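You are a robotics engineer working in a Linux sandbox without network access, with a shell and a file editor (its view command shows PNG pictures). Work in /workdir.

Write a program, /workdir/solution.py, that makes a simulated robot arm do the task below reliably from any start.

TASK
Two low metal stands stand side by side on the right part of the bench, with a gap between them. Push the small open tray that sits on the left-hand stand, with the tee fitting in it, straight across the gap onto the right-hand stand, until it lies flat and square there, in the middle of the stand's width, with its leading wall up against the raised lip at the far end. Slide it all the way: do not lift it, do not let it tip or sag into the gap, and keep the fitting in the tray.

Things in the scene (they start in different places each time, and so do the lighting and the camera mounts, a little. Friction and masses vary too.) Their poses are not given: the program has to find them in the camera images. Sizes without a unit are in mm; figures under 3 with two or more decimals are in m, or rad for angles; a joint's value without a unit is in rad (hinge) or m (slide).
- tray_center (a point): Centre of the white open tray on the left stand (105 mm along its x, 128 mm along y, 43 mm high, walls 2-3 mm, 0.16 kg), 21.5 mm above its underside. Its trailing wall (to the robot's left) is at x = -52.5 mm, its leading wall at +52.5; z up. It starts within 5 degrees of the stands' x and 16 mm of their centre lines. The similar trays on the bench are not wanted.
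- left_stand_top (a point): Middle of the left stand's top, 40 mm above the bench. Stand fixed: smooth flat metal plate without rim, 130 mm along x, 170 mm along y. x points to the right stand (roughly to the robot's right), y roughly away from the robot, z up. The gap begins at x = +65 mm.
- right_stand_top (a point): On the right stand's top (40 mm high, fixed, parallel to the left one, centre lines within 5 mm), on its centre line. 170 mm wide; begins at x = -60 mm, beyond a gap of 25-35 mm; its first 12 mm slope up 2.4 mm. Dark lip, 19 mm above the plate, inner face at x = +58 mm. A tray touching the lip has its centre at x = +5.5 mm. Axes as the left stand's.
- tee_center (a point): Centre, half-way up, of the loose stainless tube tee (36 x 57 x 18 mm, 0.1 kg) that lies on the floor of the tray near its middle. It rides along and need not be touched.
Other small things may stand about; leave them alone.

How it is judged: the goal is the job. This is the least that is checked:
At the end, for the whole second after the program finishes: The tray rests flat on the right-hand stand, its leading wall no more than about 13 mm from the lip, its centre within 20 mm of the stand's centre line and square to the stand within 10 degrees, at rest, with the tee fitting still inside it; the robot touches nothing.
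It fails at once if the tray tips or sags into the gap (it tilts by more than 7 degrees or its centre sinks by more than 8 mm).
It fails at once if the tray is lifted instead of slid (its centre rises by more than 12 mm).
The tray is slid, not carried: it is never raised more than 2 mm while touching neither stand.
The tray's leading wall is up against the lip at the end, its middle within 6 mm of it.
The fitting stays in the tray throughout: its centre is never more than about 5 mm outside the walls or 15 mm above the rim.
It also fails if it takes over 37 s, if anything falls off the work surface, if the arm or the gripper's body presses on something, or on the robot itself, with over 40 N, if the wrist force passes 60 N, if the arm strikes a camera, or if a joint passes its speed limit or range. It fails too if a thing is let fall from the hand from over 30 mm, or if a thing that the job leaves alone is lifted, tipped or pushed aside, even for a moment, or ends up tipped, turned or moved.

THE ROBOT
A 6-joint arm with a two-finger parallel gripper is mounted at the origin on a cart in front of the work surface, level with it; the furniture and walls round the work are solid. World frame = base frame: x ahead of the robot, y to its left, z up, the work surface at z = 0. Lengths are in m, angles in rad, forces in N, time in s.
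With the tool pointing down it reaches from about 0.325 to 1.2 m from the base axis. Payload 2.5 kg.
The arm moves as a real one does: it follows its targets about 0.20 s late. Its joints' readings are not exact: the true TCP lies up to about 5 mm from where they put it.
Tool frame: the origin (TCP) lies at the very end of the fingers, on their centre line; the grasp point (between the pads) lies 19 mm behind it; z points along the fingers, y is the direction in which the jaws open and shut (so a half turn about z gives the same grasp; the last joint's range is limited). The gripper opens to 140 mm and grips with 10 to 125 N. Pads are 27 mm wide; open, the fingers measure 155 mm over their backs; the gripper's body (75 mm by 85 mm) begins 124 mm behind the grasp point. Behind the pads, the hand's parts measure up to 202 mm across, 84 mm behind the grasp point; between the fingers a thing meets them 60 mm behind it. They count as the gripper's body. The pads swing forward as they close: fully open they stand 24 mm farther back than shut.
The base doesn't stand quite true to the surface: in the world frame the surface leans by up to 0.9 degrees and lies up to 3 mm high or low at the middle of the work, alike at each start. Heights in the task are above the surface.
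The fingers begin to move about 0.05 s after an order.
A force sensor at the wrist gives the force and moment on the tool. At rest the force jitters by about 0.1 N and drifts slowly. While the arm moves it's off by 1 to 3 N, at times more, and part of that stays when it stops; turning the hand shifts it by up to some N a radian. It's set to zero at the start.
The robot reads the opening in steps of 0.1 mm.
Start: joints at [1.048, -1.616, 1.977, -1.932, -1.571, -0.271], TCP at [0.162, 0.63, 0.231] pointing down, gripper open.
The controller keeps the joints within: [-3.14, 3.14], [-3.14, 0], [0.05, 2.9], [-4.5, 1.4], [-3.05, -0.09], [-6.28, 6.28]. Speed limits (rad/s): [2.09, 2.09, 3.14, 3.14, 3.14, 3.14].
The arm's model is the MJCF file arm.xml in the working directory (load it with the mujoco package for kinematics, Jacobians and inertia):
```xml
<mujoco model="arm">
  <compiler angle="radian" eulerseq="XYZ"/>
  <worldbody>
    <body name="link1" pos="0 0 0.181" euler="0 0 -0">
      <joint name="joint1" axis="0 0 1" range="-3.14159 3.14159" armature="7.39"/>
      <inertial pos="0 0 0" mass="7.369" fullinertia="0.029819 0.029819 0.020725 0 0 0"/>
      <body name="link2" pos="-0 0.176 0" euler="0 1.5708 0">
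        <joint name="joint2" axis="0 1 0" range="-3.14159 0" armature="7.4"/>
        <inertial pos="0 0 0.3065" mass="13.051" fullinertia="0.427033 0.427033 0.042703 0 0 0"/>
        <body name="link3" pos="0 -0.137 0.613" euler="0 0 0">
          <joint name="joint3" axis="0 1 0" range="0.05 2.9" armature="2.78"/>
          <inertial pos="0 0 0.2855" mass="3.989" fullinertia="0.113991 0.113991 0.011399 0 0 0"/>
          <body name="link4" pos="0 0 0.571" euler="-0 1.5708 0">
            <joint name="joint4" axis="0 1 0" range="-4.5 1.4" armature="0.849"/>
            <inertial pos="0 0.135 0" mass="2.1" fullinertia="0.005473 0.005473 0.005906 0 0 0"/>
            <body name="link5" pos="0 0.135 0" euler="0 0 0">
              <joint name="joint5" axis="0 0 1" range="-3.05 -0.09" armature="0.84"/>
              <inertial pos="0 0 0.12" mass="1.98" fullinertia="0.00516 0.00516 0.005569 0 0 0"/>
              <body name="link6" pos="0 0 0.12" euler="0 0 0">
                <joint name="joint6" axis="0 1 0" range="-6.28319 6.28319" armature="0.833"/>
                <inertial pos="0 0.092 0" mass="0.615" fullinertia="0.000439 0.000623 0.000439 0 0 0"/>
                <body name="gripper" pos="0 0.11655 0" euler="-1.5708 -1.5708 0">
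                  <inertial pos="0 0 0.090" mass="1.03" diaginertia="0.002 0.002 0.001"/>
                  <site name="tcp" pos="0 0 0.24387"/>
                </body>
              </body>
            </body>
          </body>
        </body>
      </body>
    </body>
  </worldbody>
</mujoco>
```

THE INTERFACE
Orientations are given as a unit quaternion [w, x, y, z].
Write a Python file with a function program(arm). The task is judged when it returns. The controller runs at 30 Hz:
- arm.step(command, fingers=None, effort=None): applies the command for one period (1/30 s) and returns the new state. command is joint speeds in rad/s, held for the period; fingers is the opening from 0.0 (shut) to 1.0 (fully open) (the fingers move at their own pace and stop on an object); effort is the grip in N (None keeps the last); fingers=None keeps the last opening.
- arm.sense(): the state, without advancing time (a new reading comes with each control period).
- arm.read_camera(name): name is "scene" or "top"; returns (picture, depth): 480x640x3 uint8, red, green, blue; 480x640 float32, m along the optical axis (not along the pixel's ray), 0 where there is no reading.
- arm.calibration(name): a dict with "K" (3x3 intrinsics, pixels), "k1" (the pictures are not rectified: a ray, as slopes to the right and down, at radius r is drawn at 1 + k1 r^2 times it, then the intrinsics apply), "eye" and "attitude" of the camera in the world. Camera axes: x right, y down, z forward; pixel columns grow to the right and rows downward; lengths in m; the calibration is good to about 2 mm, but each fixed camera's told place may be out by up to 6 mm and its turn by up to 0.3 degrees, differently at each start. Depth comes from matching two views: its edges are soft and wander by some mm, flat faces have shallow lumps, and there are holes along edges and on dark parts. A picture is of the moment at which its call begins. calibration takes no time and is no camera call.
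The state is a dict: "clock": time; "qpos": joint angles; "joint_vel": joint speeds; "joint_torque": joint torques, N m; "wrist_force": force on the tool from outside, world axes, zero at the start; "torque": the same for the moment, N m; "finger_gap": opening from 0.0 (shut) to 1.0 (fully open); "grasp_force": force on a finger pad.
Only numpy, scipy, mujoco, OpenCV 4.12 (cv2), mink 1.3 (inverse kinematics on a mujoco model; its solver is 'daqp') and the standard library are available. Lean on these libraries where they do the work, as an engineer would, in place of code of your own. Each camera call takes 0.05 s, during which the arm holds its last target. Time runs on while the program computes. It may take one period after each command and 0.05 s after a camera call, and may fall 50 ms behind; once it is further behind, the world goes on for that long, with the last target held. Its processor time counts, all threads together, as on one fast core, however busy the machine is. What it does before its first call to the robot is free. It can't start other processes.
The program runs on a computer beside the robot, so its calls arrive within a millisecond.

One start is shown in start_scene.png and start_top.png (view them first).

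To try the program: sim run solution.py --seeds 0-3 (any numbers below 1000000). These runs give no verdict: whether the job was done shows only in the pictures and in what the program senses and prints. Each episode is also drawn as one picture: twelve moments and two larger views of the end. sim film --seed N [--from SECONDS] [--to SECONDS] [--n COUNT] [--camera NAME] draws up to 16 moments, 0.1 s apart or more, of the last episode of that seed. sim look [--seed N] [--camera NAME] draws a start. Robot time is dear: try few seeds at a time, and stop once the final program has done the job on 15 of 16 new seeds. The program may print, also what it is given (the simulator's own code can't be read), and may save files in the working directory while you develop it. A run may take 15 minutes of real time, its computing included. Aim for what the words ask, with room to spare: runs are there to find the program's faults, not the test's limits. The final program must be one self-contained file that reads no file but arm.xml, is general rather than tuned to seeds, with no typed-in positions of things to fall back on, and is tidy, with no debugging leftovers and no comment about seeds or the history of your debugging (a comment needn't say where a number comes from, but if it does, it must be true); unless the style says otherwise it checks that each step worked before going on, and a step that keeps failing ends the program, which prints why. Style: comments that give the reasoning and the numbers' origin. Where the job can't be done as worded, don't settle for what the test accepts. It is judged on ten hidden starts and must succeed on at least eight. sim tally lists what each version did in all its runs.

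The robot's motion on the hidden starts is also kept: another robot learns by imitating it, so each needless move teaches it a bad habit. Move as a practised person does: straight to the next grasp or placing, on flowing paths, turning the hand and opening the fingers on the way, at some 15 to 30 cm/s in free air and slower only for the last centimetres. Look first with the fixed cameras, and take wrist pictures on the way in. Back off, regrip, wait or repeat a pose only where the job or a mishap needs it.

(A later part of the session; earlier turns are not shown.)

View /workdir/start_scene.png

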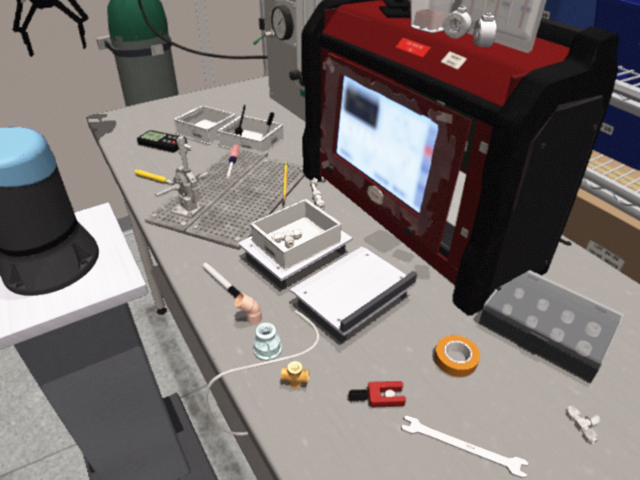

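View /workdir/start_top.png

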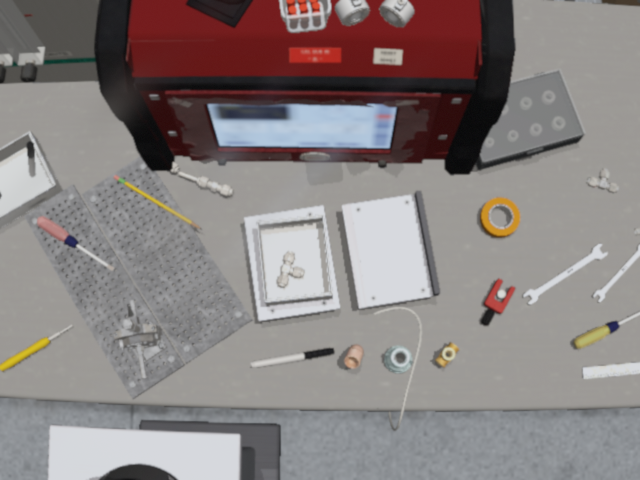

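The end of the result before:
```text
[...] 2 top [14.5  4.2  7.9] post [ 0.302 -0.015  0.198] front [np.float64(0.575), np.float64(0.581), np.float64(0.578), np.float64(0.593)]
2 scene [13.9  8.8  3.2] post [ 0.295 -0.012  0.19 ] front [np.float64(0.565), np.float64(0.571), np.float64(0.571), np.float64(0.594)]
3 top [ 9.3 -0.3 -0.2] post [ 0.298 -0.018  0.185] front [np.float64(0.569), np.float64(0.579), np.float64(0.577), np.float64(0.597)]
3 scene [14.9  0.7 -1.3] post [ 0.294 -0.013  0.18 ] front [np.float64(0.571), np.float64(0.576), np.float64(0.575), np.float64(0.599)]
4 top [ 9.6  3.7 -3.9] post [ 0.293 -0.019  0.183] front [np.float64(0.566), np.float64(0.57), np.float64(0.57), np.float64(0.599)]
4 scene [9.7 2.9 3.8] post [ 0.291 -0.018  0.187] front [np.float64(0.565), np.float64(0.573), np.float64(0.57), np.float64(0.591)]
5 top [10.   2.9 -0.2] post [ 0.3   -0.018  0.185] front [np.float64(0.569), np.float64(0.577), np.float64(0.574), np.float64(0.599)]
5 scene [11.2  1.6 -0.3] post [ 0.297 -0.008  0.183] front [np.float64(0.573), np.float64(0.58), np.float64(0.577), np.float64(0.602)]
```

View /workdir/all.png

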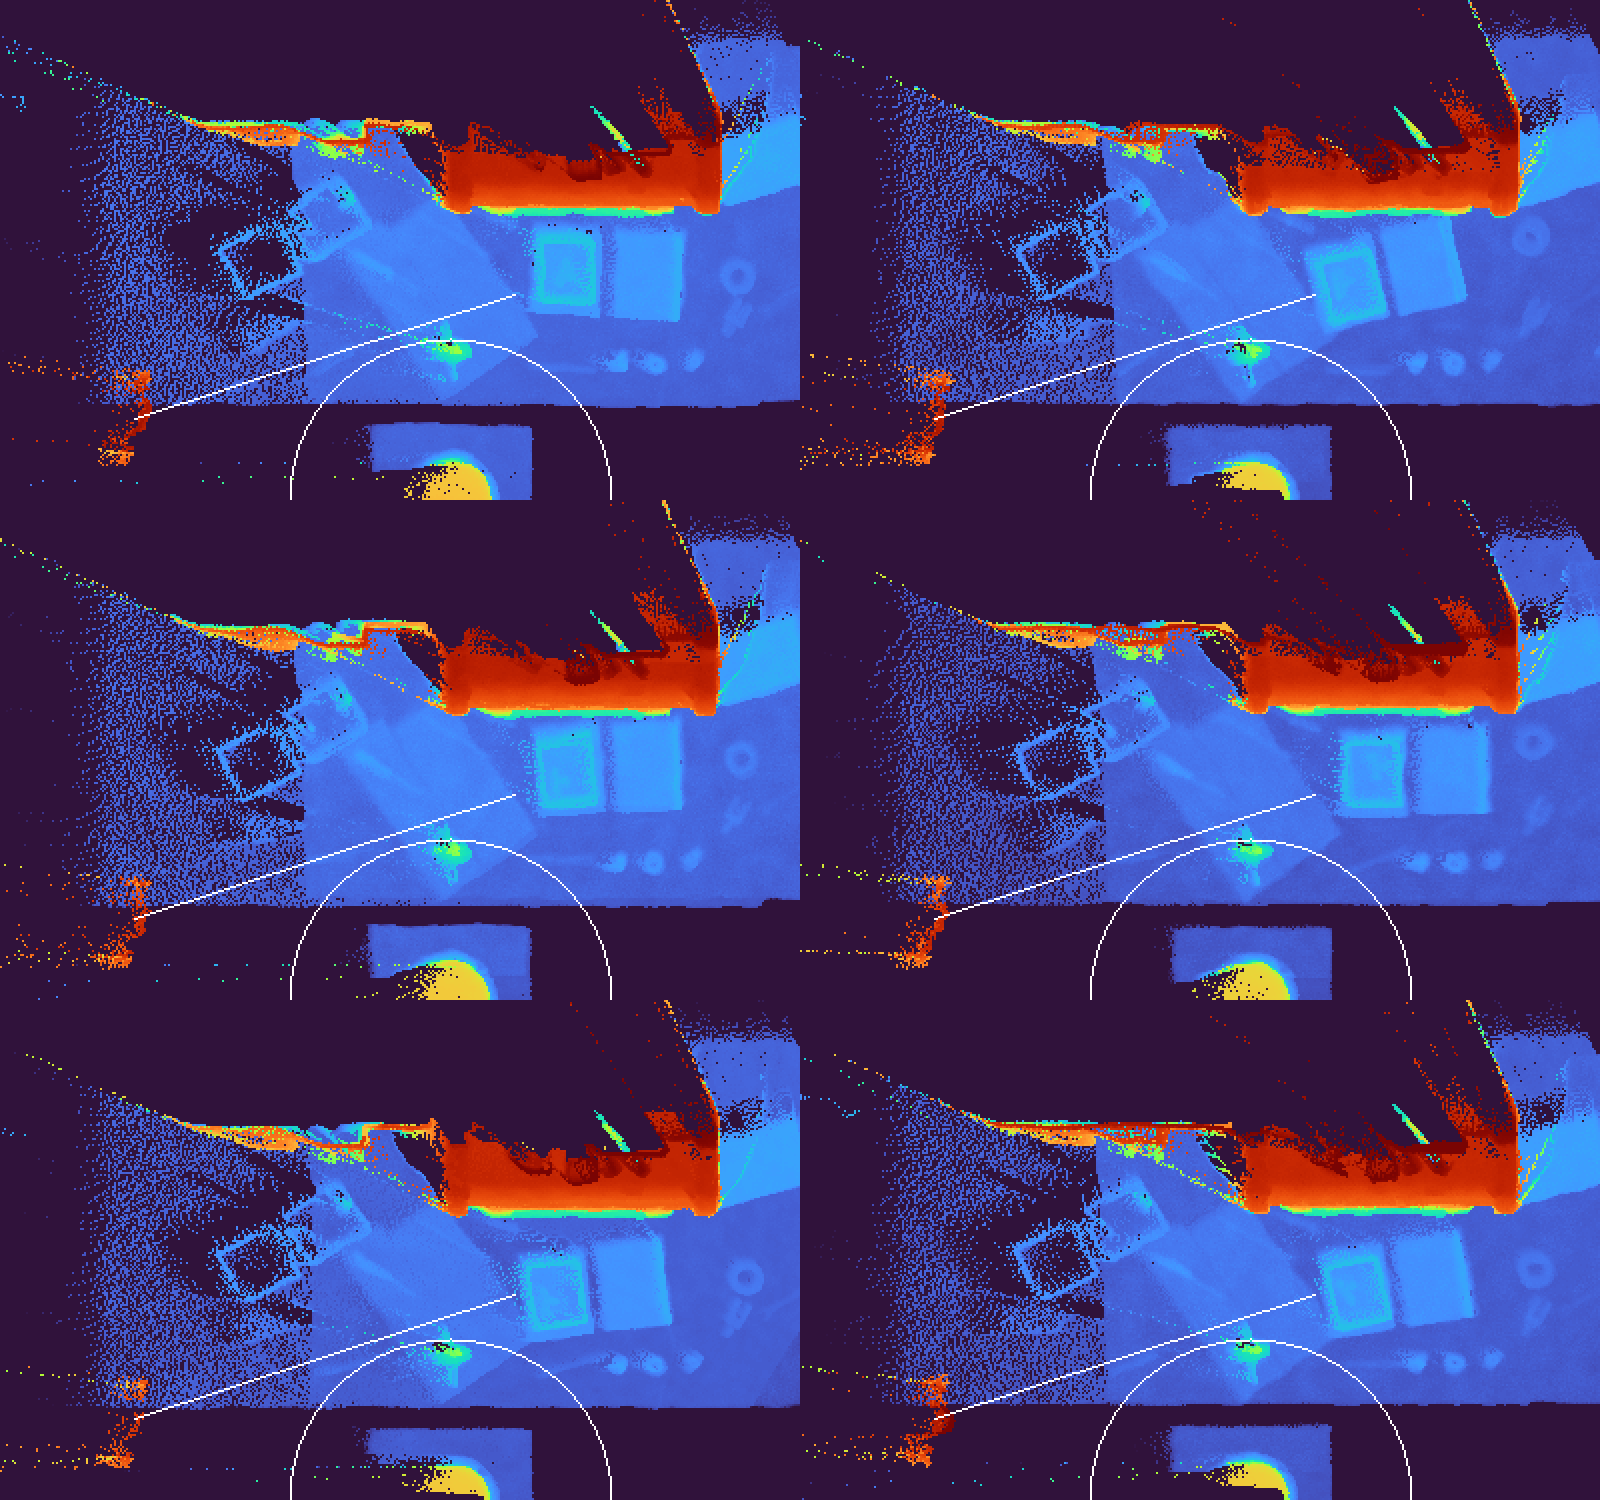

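```bash
cd /workdir; cat > solution.py <<'E'
"""Push the tray from the left stand, across the gap, up to the right stand's lip.

The hand points down and pushes low on the trailing wall with the sides of its two
spread fingers. Two contacts square the tray and let it be steered to the centre line,
and as nothing is gripped, the tray is free to ride up the right stand's ramp.
The cameras give the way; the wrist force tells when the lip is reached.

A "pose" is (x, y, yaw) in the world's plan view; a "height" is above the bench.
"""
import cv2
import mink
import mujoco
import numpy as np
from scipy.interpolate import BPoly
from scipy.ndimage import map_coordinates
from scipy.optimize import least_squares, minimize
from scipy.spatial.transform import Rotation

# Sizes and timing from the task's description.
DT = 1 / 30
STAND_HEIGHT = 0.040
STAND_HALF_WIDTH = 0.085
LEFT_HALF_LENGTH = 0.065
RIGHT_START = -0.060
STAND_SPACING = 0.155       # between the stands' origins, with the mean gap of 30 mm
LIP_X, LIP_HEIGHT = 0.058, 0.019
TRAY_HALF = np.array([0.0525, 0.064])
TRAY_HEIGHT, TRAY_WALL = 0.043, 0.0025
FULL_OPENING = 0.140
PAD_HALF_WIDTH = 0.0135

# The push.
OPENING = 0.070             # both fingers stay on the 128 mm wall if 15 mm off centre
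TIP_SETBACK = 0.0045        # the pads swing on an arc: 24 mm back when open, this at half
TIP_CLEARANCE = 0.011       # low, so as not to tip the tray; covers arm (5) and bench (3 mm)
STANDOFF = 0.018            # fingers to wall on arrival; covers camera and arm errors
LOOK_AT = 0.035             # look again this far from the lip, with room left to steer
CREEP_LENGTH = 0.003        # what that second look may be out by
OVERTRAVEL = 0.008          # the lip must have been felt this far past where it was seen
MAX_STEER = 0.2             # sideways per forward travel; well inside the pads' friction
LIP_FORCE = 4.0             # N over the sliding reading; sliding itself takes about 1 N
JAM_FORCE = 12.0            # N; clear of the sensor's 1 to 3 N error in motion

# Speeds in m/s, acceleration in m/s^2.
FREE_SPEED, PUSH_SPEED, TOUCH_SPEED, CREEP_SPEED = 0.28, 0.07, 0.04, 0.008
ACCELERATION = 0.4


class Failure(Exception):
    """A step did not work; the message says why."""


# ---------------------------------------------------------------- plan-view geometry

def turn(yaw):
    return np.array([[np.cos(yaw), -np.sin(yaw)], [np.sin(yaw), np.cos(yaw)]])


def to_world(pose, xy):
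    return np.asarray(xy) @ turn(pose[2]).T + pose[:2]


def to_local(pose, xy):
    return (np.asarray(xy) - pose[:2]) @ turn(pose[2])


def compose(frame, pose):
    """The world pose of something whose pose in `frame` is given."""
    return np.append(to_world(frame, pose[:2]), frame[2] + pose[2])


def relative(frame, pose):
    """A world pose, expressed in `frame`."""
    return np.append(to_local(frame, pose[:2]), pose[2] - frame[2])


def outline(corners):
    """Points along an anticlockwise chain of edges, and their outward normals."""
    points, normals = [], []
    for a, b in zip(np.array(corners[:-1]), np.array(corners[1:])):
        points.append(a + np.linspace(0.06, 0.94, 30)[:, None] * (b - a))
        normals.append(np.tile(turn(-np.pi / 2) @ (b - a) / np.linalg.norm(b - a), (30, 1)))
    return np.vstack(points), np.vstack(normals)


# ---------------------------------------------------------------- seeing

class Camera:
    """A fixed camera and its latest picture.

    Each camera measures heights from the bench plane as it sees that plane itself,
    which takes its calibration error out of them.
    """

    STRIDE = 2              # the depth is too soft to gain from every pixel

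    def __init__(self, arm, name):
        self.arm, self.name = arm, name
        calibration = arm.calibration(name)
        self.K, self.k1 = np.array(calibration["K"]), calibration["k1"]
        self.eye = np.array(calibration["eye"])
        self.axes = Rotation.from_quat(np.roll(calibration["attitude"], -1)).as_matrix()
        rows, columns = np.mgrid[:480:self.STRIDE, :640:self.STRIDE]
        pixels = np.dstack([columns, rows]).reshape(-1, 1, 2).astype(float)
        slopes = cv2.undistortPoints(pixels, self.K, np.array([self.k1, 0, 0, 0]))[:, 0]
        self.rays = np.c_[slopes, np.ones(len(slopes))] @ self.axes.T
        self.look()
        self.plane = self.fit_bench()

    def look(self):
        picture, depth = self.arm.read_camera(self.name)
        grey = cv2.cvtColor(picture, cv2.COLOR_RGB2GRAY).astype(np.float32)
        self.grey = cv2.GaussianBlur(grey, (0, 0), 0.6)
        depth = depth[::self.STRIDE, ::self.STRIDE].ravel()
        self.cloud = self.eye + (self.rays * depth[:, None])[depth > 0]

    def fit_bench(self):
        """(a, b, c) of the bench's plane z = a x + b y + c; a narrowing band sheds clutter."""
        near = np.linalg.norm(self.cloud[:, :2], axis=1) < 0.9
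        points = self.cloud[near & (np.abs(self.cloud[:, 2]) < 0.02)]
        design = np.c_[points[:, :2], np.ones(len(points))]
        plane = np.array([0, 0, np.median(points[:, 2])])
        for band in (0.010, 0.006, 0.005, 0.004, 0.004):
            inside = np.abs(design @ plane - points[:, 2]) < band
            plane = np.linalg.lstsq(design[inside], points[inside, 2], rcond=None)[0]
        return plane

    def heights(self):
        return self.cloud[:, 2] - self.cloud[:, :2] @ self.plane[:2] - self.plane[2]

    def brightness(self, xy, height):
        """The grey levels at which points at this height appear."""
        points = np.c_[xy, xy @ self.plane[:2] + self.plane[2] + height]
        seen = (points - self.eye) @ self.axes
        slopes = seen[:, :2] / seen[:, 2:]
        slopes *= 1 + self.k1 * (slopes ** 2).sum(axis=1, keepdims=True)
        pixels = slopes @ self.K[:2, :2].T + self.K[:2, 2]
        return map_coordinates(self.grey, pixels.T[::-1], order=1, mode="nearest")


def maximise(score, pose):
    """The nearby pose that scores best. Steps of 2 mm and 0.02 rad move an edge alike."""
    simplex = pose + np.vstack([np.zeros(3), np.diag([0.002, 0.002, 0.02])])
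    options = {"initial_simplex": simplex, "xatol": 3e-4, "fatol": 0.1, "maxfev": 100}
    return minimize(lambda p: -score(p), pose, method="Nelder-Mead", options=options).x


def search_stands(camera):
    """Rough pose of the right stand: match the pair's footprint to what stands 40 mm high."""
    cell, size, half = 0.005, 200, 40
    heights = camera.heights()
    corner = np.median(camera.cloud[np.abs(heights) < 0.005, :2], axis=0) - cell * size / 2
    band = (heights > 0.7 * STAND_HEIGHT) & (heights < STAND_HEIGHT + TRAY_HEIGHT + 0.01)
    counts = np.histogram2d(*(camera.cloud[band, :2] - corner).T, size, [[0, cell * size]] * 2)[0]
    raised = (counts > 0).astype(np.float32)

    grid = np.moveaxis(np.mgrid[-half:half + 1, -half:half + 1], 0, -1) * cell
    matches = []
    for yaw in np.radians(np.arange(-120, -59, 2.5)):      # x is roughly to the robot's right
        x, y = np.moveaxis(np.abs(grid @ turn(yaw)), -1, 0)
        footprint = (np.abs(x - STAND_SPACING / 2) < LEFT_HALF_LENGTH) & (y < STAND_HALF_WIDTH)
        match = cv2.matchTemplate(raised, footprint.astype(np.float32), cv2.TM_CCOEFF_NORMED)
        _, score, _, (j, i) = cv2.minMaxLoc(match)
        matches.append((score, *(corner + (np.array([i, j]) + half + 0.5) * cell), yaw))
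    score, *middle = max(matches)
    if score < 0.6:
        raise Failure(f"the stands were not found (best match {score:.2f})")
    return compose(np.array(middle), [STAND_SPACING / 2, 0, 0])


def fit_right_stand(camera, pose):
    """Fit the right stand's bright plate in the picture, whose edges are sharper than depth's."""
    w = STAND_HALF_WIDTH
    points, normals = outline([(LIP_X, w), (RIGHT_START, w), (RIGHT_START, -w), (LIP_X, -w),
                               (LIP_X, w)])
    heights = STAND_HEIGHT - np.interp(points[:, 0] - RIGHT_START, [0, 0.012], [0.0024, 0])
    # A camera beyond the lip sees the plate end at the lip's top edge, not at its foot.
    if to_local(pose, camera.eye[:2])[0] > LIP_X:
        heights[normals[:, 0] > 0.5] += LIP_HEIGHT

    def contrast(pose, reach):
        inner, outer = (camera.brightness(to_world(pose, points + d * normals), heights)
                        for d in (-reach, reach))
        return np.mean(inner - outer)

    for reaches in ((0.012, 0.008, 0.004), (0.003, 0.0015)):
        pose = maximise(lambda p: sum(contrast(p, r) for r in reaches), pose)
    if contrast(pose, 0.003) < 15:
        raise Failure(f"the right stand's edges were not found by the {camera.name} camera")
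    return pose


def fit_tray(camera, stand, guess):
    """The tray's pose in the right stand's frame, from a guess in that frame.

    Depth on the walls places it to some mm; the bright line of its rim refines that.
    """
    pose = compose(stand, guess)
    half = TRAY_HALF - TRAY_WALL / 2
    above = camera.heights() - STAND_HEIGHT
    walls = camera.cloud[(above > 0.025) & (above < TRAY_HEIGHT + 0.003), :2]   # over tee and lip
    walls = walls[(np.abs(to_local(pose, walls)) < TRAY_HALF + 0.03).all(axis=1)]

    def off_wall(pose):
        return (np.abs(to_local(pose, walls)) - half).max(axis=1)

    if len(walls) < 80:
        raise Failure("the tray is not where it should be")
    pose = least_squares(off_wall, pose, loss="cauchy", f_scale=0.003, x_scale=[1, 1, 10],
                         ftol=1e-4).x
    if np.median(np.abs(off_wall(pose))) > 0.005:
        raise Failure("what is on the stand does not have the tray's shape")

    points, normals = outline(half * [(1, 1), (-1, 1), (-1, -1), (1, -1), (1, 1)])
    probes = np.vstack([points, points - 0.003 * normals, points + 0.003 * normals])

    def ridge(pose):
        grey = camera.brightness(to_world(pose, probes), STAND_HEIGHT + TRAY_HEIGHT)
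        rim, inner, outer = grey.reshape(3, -1)
        return np.mean(2 * rim - inner - outer)

    return relative(stand, maximise(ridge, pose))


class Bench:
    """What the first look shows: the right stand's frame, the tray, and what is in the way."""

    def __init__(self, arm):
        top, self.scene = Camera(arm, "top"), Camera(arm, "scene")
        by_top = fit_right_stand(top, search_stands(top))
        self.by_scene = fit_right_stand(self.scene, by_top)
        # The cameras' errors are independent, so their mean is the best guide for the arm.
        self.stand = (by_top + self.by_scene) / 2
        self.plane = (top.plane + self.scene.plane) / 2
        # That the bench lies at z = 0 is known about as well as they can measure it.
        self.plane[2] -= (self.stand[:2] @ self.plane[:2] + self.plane[2]) / 2
        self.obstacles = top.cloud[top.heights() > STAND_HEIGHT + TRAY_HEIGHT + 0.01]
        self.tray = fit_tray(self.scene, self.by_scene, [-STAND_SPACING, 0, 0])

    def see_tray(self, guess):
        """Look for the tray again. One camera sees it and the stand, so its error cancels."""
        self.scene.look()
        self.tray = fit_tray(self.scene, self.by_scene, guess)
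        return self.tray

    def tee_in_tray(self):
        """Whether, in the last look, something stands up from the tray's floor."""
        xy = to_local(compose(self.by_scene, self.tray), self.scene.cloud[:, :2])
        above = self.scene.heights()[(np.abs(xy) < TRAY_HALF - 0.012).all(axis=1)] - STAND_HEIGHT
        return np.count_nonzero((above > 0.010) & (above < 0.025)) >= 10

    def tcp_at(self, xy, rise=0.0):
        """The TCP position that holds the fingertips at pushing height over a stand-frame point."""
        xy = to_world(self.stand, xy)
        height = STAND_HEIGHT + TIP_CLEARANCE - TIP_SETBACK + rise
        return np.append(xy, xy @ self.plane[:2] + self.plane[2] + height)

    def axes(self):
        """The stands' axes in the world, with the bench's lean."""
        up = np.append(-self.plane[:2], 1)
        ahead = np.append(turn(self.stand[2])[:, 0], 0)
        return Rotation.align_vectors([up, ahead], [[0, 0, 1], [1, 0, 0]], [np.inf, 1])[0]


# ---------------------------------------------------------------- moving

class Hand:
    """Drives the TCP. `q`, `position` and `attitude` are the target, which the arm trails."""

    MAX_JOINT_SPEED = 1.7   # rad/s; the slowest joints' limit is 2.09

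    def __init__(self, arm):
        model = mujoco.MjModel.from_xml_path("arm.xml")
        self.target, self.measured = mink.Configuration(model), mink.Configuration(model)
        self.task = mink.FrameTask("tcp", "site", position_cost=1.0, orientation_cost=0.5)
        speeds = {model.joint(i).name: self.MAX_JOINT_SPEED for i in range(model.njnt)}
        self.limits = [mink.ConfigurationLimit(model), mink.VelocityLimit(model, speeds)]
        self.arm, self.state = arm, arm.sense()
        self.target.update(self.state["qpos"])
        start = self.target.get_transform_frame_to_world("tcp", "site")
        self.position = start.translation()
        self.attitude = Rotation.from_matrix(start.rotation().as_matrix())

    def step(self, position):
        self.position = position
        self.task.set_target(mink.SE3.from_rotation_and_translation(
            mink.SO3.from_matrix(self.attitude.as_matrix()), position))
        speeds = mink.solve_ik(self.target, [self.task], DT, "daqp", 1e-8, limits=self.limits)
        self.target.integrate_inplace(speeds, DT)
        self.state = self.arm.step(speeds, fingers=OPENING / FULL_OPENING)

    def actual(self):
        """Where the joints' readings put the TCP now."""
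        self.measured.update(self.state["qpos"])
        return self.measured.get_transform_frame_to_world("tcp", "site").translation()

    def force(self):
        return np.array(self.state["wrist_force"])

    def follow(self, path, attitude, end_speed=0.0):
        """Run along a dense path from rest, turning to `attitude` over its first two thirds."""
        s = np.append(0, np.cumsum(np.linalg.norm(np.diff(path, axis=0), axis=1)))
        bend = np.linalg.norm(np.gradient(np.gradient(path, s, axis=0), s, axis=0), axis=1)
        cap = np.minimum(FREE_SPEED ** 2, ACCELERATION / (bend + 1e-6))
        cap[0], cap[-1] = 0.0, end_speed ** 2
        # At each point, the top speed from which every other point's cap can still be met.
        speed = np.sqrt((cap + 2 * ACCELERATION * np.abs(s[:, None] - s)).min(axis=1))
        times = np.append(0, np.cumsum(2 * np.diff(s) / (speed[1:] + speed[:-1])))
        first = self.attitude
        rotation = (attitude * first.inv()).as_rotvec()
        for t in np.linspace(0, times[-1], int(times[-1] / DT) + 2)[1:]:
            share = min(1.0, 1.5 * t / times[-1])
            self.attitude = Rotation.from_rotvec(rotation * share ** 2 * (3 - 2 * share)) * first
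            self.step(np.array([np.interp(t, times, column) for column in path.T]))
            if np.linalg.norm(self.force()) > 2 * JAM_FORCE:
                self.step(self.actual())
                raise Failure("the hand met something in what should be free air")


def curve(*controls):
    """Dense points on the Bezier curve with these control points."""
    return BPoly(np.array(controls)[:, None], [0, 1])(np.linspace(0, 1, 150))


def is_clear(path, bench):
    """Whether the hand, held square to the stands, misses all tall things by 25 mm."""
    points = bench.obstacles
    points = points[(np.abs(points[:, :2] - path[:, :2].mean(axis=0)) < 0.6).all(axis=1)]
    xy = to_local(bench.stand, points[:, :2])
    for tcp in path[::4]:
        above = points[:, 2] - tcp[2]
        # Half sizes of the hand, from its fingertips up to its widest parts.
        along = np.interp(above, [0.04, 0.10], [PAD_HALF_WIDTH, 0.04])
        across = np.interp(above, [0.04, 0.10], [OPENING / 2 + 0.02, 0.09])
        x, y = np.abs(xy - to_local(bench.stand, tcp[:2])).T
        if np.count_nonzero((above > -0.025) & (x < along + 0.025) & (y < across + 0.025)) > 2:
            return False
    return True


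def pushing_point(tray):
    """Where the TCP is, in the stand's frame, when the fingers push a tray at this pose."""
    return to_world(tray, [-TRAY_HALF[0], 0]) - [PAD_HALF_WIDTH, 0]


def approach(hand, bench):
    """One sweep: over the clutter, down behind the tray, and round into the push."""
    bend = 0.015            # radius of the turn from descending to pushing
    entry = pushing_point(bench.tray) - [STANDOFF - bend / 2, 0]
    behind = entry - [bend, 0]
    landing = curve(bench.tcp_at(behind, bend), bench.tcp_at(behind), bench.tcp_at(entry))
    level = hand.position[2] - landing[-1, 2]
    for rise in level + np.arange(0, 0.2, 0.03):
        sweep = curve(hand.position, bench.tcp_at(behind - [0.25, 0], rise),
                      bench.tcp_at(behind, rise), bench.tcp_at(behind, rise), landing[0])
        if is_clear(sweep, bench):
            break
    else:
        raise Failure("there is no clear way to the tray")
    # Fingers down, jaws across the push; of the two such attitudes, take the nearer.
    attitudes = [bench.axes() * Rotation.from_euler(axis, np.pi) for axis in "xy"]
    attitude = min(attitudes, key=lambda a: (a * hand.attitude.inv()).magnitude())
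    hand.follow(np.vstack([sweep, landing[1:]]), attitude, TOUCH_SPEED)


def push(hand, bench):
    """Slide the tray along and on to the centre line, in one stroke, until the lip is felt."""
    home = pushing_point(np.array([LIP_X - TRAY_HALF[0], 0, 0]))
    touch = pushing_point(bench.tray)
    ahead = bench.axes().apply([1, 0, 0])
    xy = to_local(bench.stand, hand.position[:2])
    goal, speed, looked = home, TOUCH_SPEED, False
    resistance = [-hand.force() @ ahead]

    while xy[0] < goal[0] + OVERTRAVEL:
        if not looked and goal[0] - xy[0] < LOOK_AT:
            # What the tray still has to travel, the hand has to: the arm's error drops out.
            now = to_local(bench.stand, hand.actual()[:2])
            tray = bench.see_tray([now[0] + PAD_HALF_WIDTH + TRAY_HALF[0], now[1], 0])
            goal, looked = now + home - pushing_point(tray), True

        to_creep = goal[0] - CREEP_LENGTH - xy[0]
        touching = xy[0] > touch[0] + STANDOFF
        braking = np.sqrt(CREEP_SPEED ** 2 + 0.4 * ACCELERATION * max(to_creep, 0))
        speed = min(speed + ACCELERATION * DT / 4, braking, PUSH_SPEED if touching else TOUCH_SPEED)
        steer = (goal[1] - xy[1]) / max(to_creep, CREEP_LENGTH) if touching else 0.0
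        xy = xy + speed * DT * np.array([1, np.clip(steer, -MAX_STEER, MAX_STEER)])
        hand.step(bench.tcp_at(xy))

        # The sensor's zero wanders, so a contact is a rise over the last second's readings.
        resistance.append(-hand.force() @ ahead)
        rise = resistance[-1] - np.median(resistance[-30:])
        if looked and goal[0] - xy[0] < OVERTRAVEL:
            if rise > LIP_FORCE:
                return
        elif rise > JAM_FORCE:
            raise Failure(f"the push jammed {1000 * (goal[0] - xy[0]):.0f} mm short of the lip")
    raise Failure("the lip was not felt where it was seen")


def withdraw(hand, bench):
    """Leave the wall before rising, so that the pads cannot drag the tray up."""
    back = to_local(bench.stand, hand.position[:2]) - [0.02, 0]
    hand.follow(curve(hand.position, bench.tcp_at(back), bench.tcp_at(back),
                      bench.tcp_at(back, 0.08)), hand.attitude)
    for _ in range(8):      # the arm trails its target by 0.2 s
        hand.step(hand.position)


def verify(bench):
    """Check by camera that the tray has stayed at the lip, centred, square and with its tee."""
    tray = bench.see_tray([LIP_X - TRAY_HALF[0], 0, 0])
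    gap = LIP_X - to_world(tray, [TRAY_HALF[0], 0])[0]
    result = (f"the tray is seen {1000 * gap:.1f} mm from the lip, {1000 * tray[1]:.1f} mm off "
              f"the centre line and {np.degrees(tray[2]):.1f} degrees off square")
    if abs(gap) > 0.005 or abs(tray[1]) > 0.010 or abs(tray[2]) > np.radians(4):
        raise Failure(result)
    if not bench.tee_in_tray():
        raise Failure("the tee is not to be seen in the tray")
    print(f"Done: {result}.")


def program(arm):
    hand = Hand(arm)
    try:
        bench = Bench(arm)
        approach(hand, bench)
        try:
            push(hand, bench)
        finally:
            withdraw(hand, bench)
        verify(bench)
    except Failure as failure:
        print(f"Stopped: {failure}.")
E
cat > off.py <<'E'
import pickle,time,glob,sys,numpy as np,cv2,solution as S
np.set_printoptions(precision=4,suppress=True)
class A:
    def __init__(s,f): s.d=pickle.load(open(f,'rb')); s.s=dict(s.d['s']); s.v=[]
    def calibration(s,n): return s.d[n][0]
    def read_camera(s,n): return s.d[n][1][0]
    def sense(s): return s.s
    def step(s,v,**k): s.v.append(v); s.s['qpos']=s.s['qpos']+v/30; return s.s
def draw(im,c,stand,tray):
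    def pr(xy,h):
        p=np.c_[xy,xy@c.plane[:2]+c.plane[2]+h]; q=(p-c.eye)@c.axes; s=q[:,:2]/q[:,2:]; s*=1+c.k1*(s**2).sum(1,keepdims=True); return s@c.K[:2,:2].T+c.K[:2,2]
    o=(pr(S.to_world(stand,[[-.07,0]]),.05)[0]-[105,80]).astype(int)
    z=cv2.resize(im[o[1]:o[1]+160,o[0]:o[0]+210,::-1],None,fx=3,fy=3,interpolation=cv2.INTER_CUBIC)
    for P,h,col in((S.to_world(stand,[(.058,.085),(-.06,.085),(-.06,-.085),(.058,-.085)]),.04,(0,200,0)),(S.to_world(S.compose(stand,tray),S.TRAY_HALF*[(1,1),(-1,1),(-1,-1),(1,-1)]),.083,(0,0,255))):
        cv2.polylines(z,[(((pr(P,h)-o+.5)*3-.5)*16).astype('i4')],True,col,1,cv2.LINE_AA,4)
    return z
if __name__=='__main__':
  ims=[]
  for f in sorted(glob.glob('data/s*.pkl')):
    a=A(f); h=S.Hand(a); t=time.process_time(); b=S.Bench(a); t1=time.process_time(); b.see_tray(b.tray);t2=time.process_time()
    m=S.maximise; S.maximise=lambda s,p:p; td=S.fit_tray(b.scene,b.by_scene,[-.155,0,0]); S.maximise=m
    l=S.to_local(b.by_scene,b.scene.cloud[:,:2]); 
    print(f,'t %.3f %.3f'%(t1-t,t2-t1),b.stand,'diff',2*(b.by_scene-b.stand),'tray',b.tray,'depth-rim',td-b.tray,'plate %.4f'%np.median(b.scene.heights()[(abs(l)<[.03,.06]).all(1)]),b.tee_in_tray())
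    ic=S.is_clear; n=[]; S.is_clear=lambda p,b:(n.append(1),ic(p,b))[1]
    try: S.approach(h,b); print('  ',len(n),len(a.v)/30,abs(np.array(a.v)).max(0),a.s['qpos'])
    except S.Failure as e: print(e)
    S.is_clear=ic
    ims.append(draw(a.d['scene'][1][0][0],b.scene,b.by_scene,b.tray))
  cv2.imwrite('all.png',np.vstack([np.hstack(ims[i:i+3]) for i in(0,3)]))
E
OMP_NUM_THREADS=1 python off.py
```

View /workdir/all.png

```text
data/s0.pkl t 0.188 0.014 [ 0.448  -0.3908 -1.6189] diff [-0.0055 -0.0032 -0.0034] tray [-0.1569  0.0039  0.0564] depth-rim [-0.0004 -0.0012 -0.0081] plate 0.0399 True
   1 4.433333333333334 [0.6986 0.3272 0.2969 0.5833 0.0091 0.7917] [-0.7053 -1.7342  2.4505 -2.2919 -1.5592 -2.228 ]
data/s1.pkl t 0.188 0.014 [ 0.4675 -0.3429 -1.3443] diff [ 0.0072 -0.0085 -0.005 ] tray [-0.1487 -0.0091  0.0084] depth-rim [ 0.0002 -0.001   0.005 ] plate 0.0405 True
   1 4.233333333333333 [0.8455 0.4018 0.3286 0.6292 0.0132 1.0591] [-0.7318 -1.8652  2.5479 -2.2591 -1.5569 -2.5291]
data/s2.pkl t 0.183 0.017 [ 0.4639 -0.3894 -1.5125] diff [-0.0087  0.0003  0.0008] tray [-0.1544 -0.0014  0.0483] depth-rim [ 0.0005  0.0002 -0.0073] plate 0.0400 True
   1 4.4 [0.7468 0.356  0.3016 0.5954 0.0126 0.8877] [-0.7304 -1.7611  2.473  -2.2896 -1.556  -2.3594]
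data/s3.pkl t 0.190 0.016 [ 0.4569 -0.4021 -1.5528] diff [-0.0017  0.007  -0.0047] tray [-0.1529 -0.0023  0.0004] depth-rim [ 0.0007 -0.0007  0.0062] plate 0.0397 True
   1 4.466666666666667 [0.7325 0.3477 0.3015 0.6053 0.0086 0.8546] [-0.7421 -1.7355  2.4642 -2.3086 -1.5625 -2.3308]
data/s4.pkl t 0.169 0.017 [ 0.4275 -0.362  -1.4493] diff [ 0.0002 -0.0013  0.0039] tray [-0.1502  0.0014  0.0205] depth-rim [ 0.0003 -0.0003 -0.0043] plate 0.0398 True
   1 4.266666666666667 [0.8334 0.3914 0.3322 0.6313 0.0097 0.9967] [-0.7628 -1.8705  2.553  -2.2585 -1.5609 -2.455 ]
data/s5.pkl t 0.162 0.015 [ 0.4399 -0.3627 -1.4071] diff [0.0025 0.0004 0.0049] tray [-0.1494 -0.003   0.0649] depth-rim [ 0.0009 -0.0006  0.0001] plate 0.0394 True
   1 4.266666666666667 [0.8591 0.4028 0.3336 0.6358 0.0111 1.0409] [-0.7772 -1.8761  2.5577 -2.2595 -1.5604 -2.5117]
```

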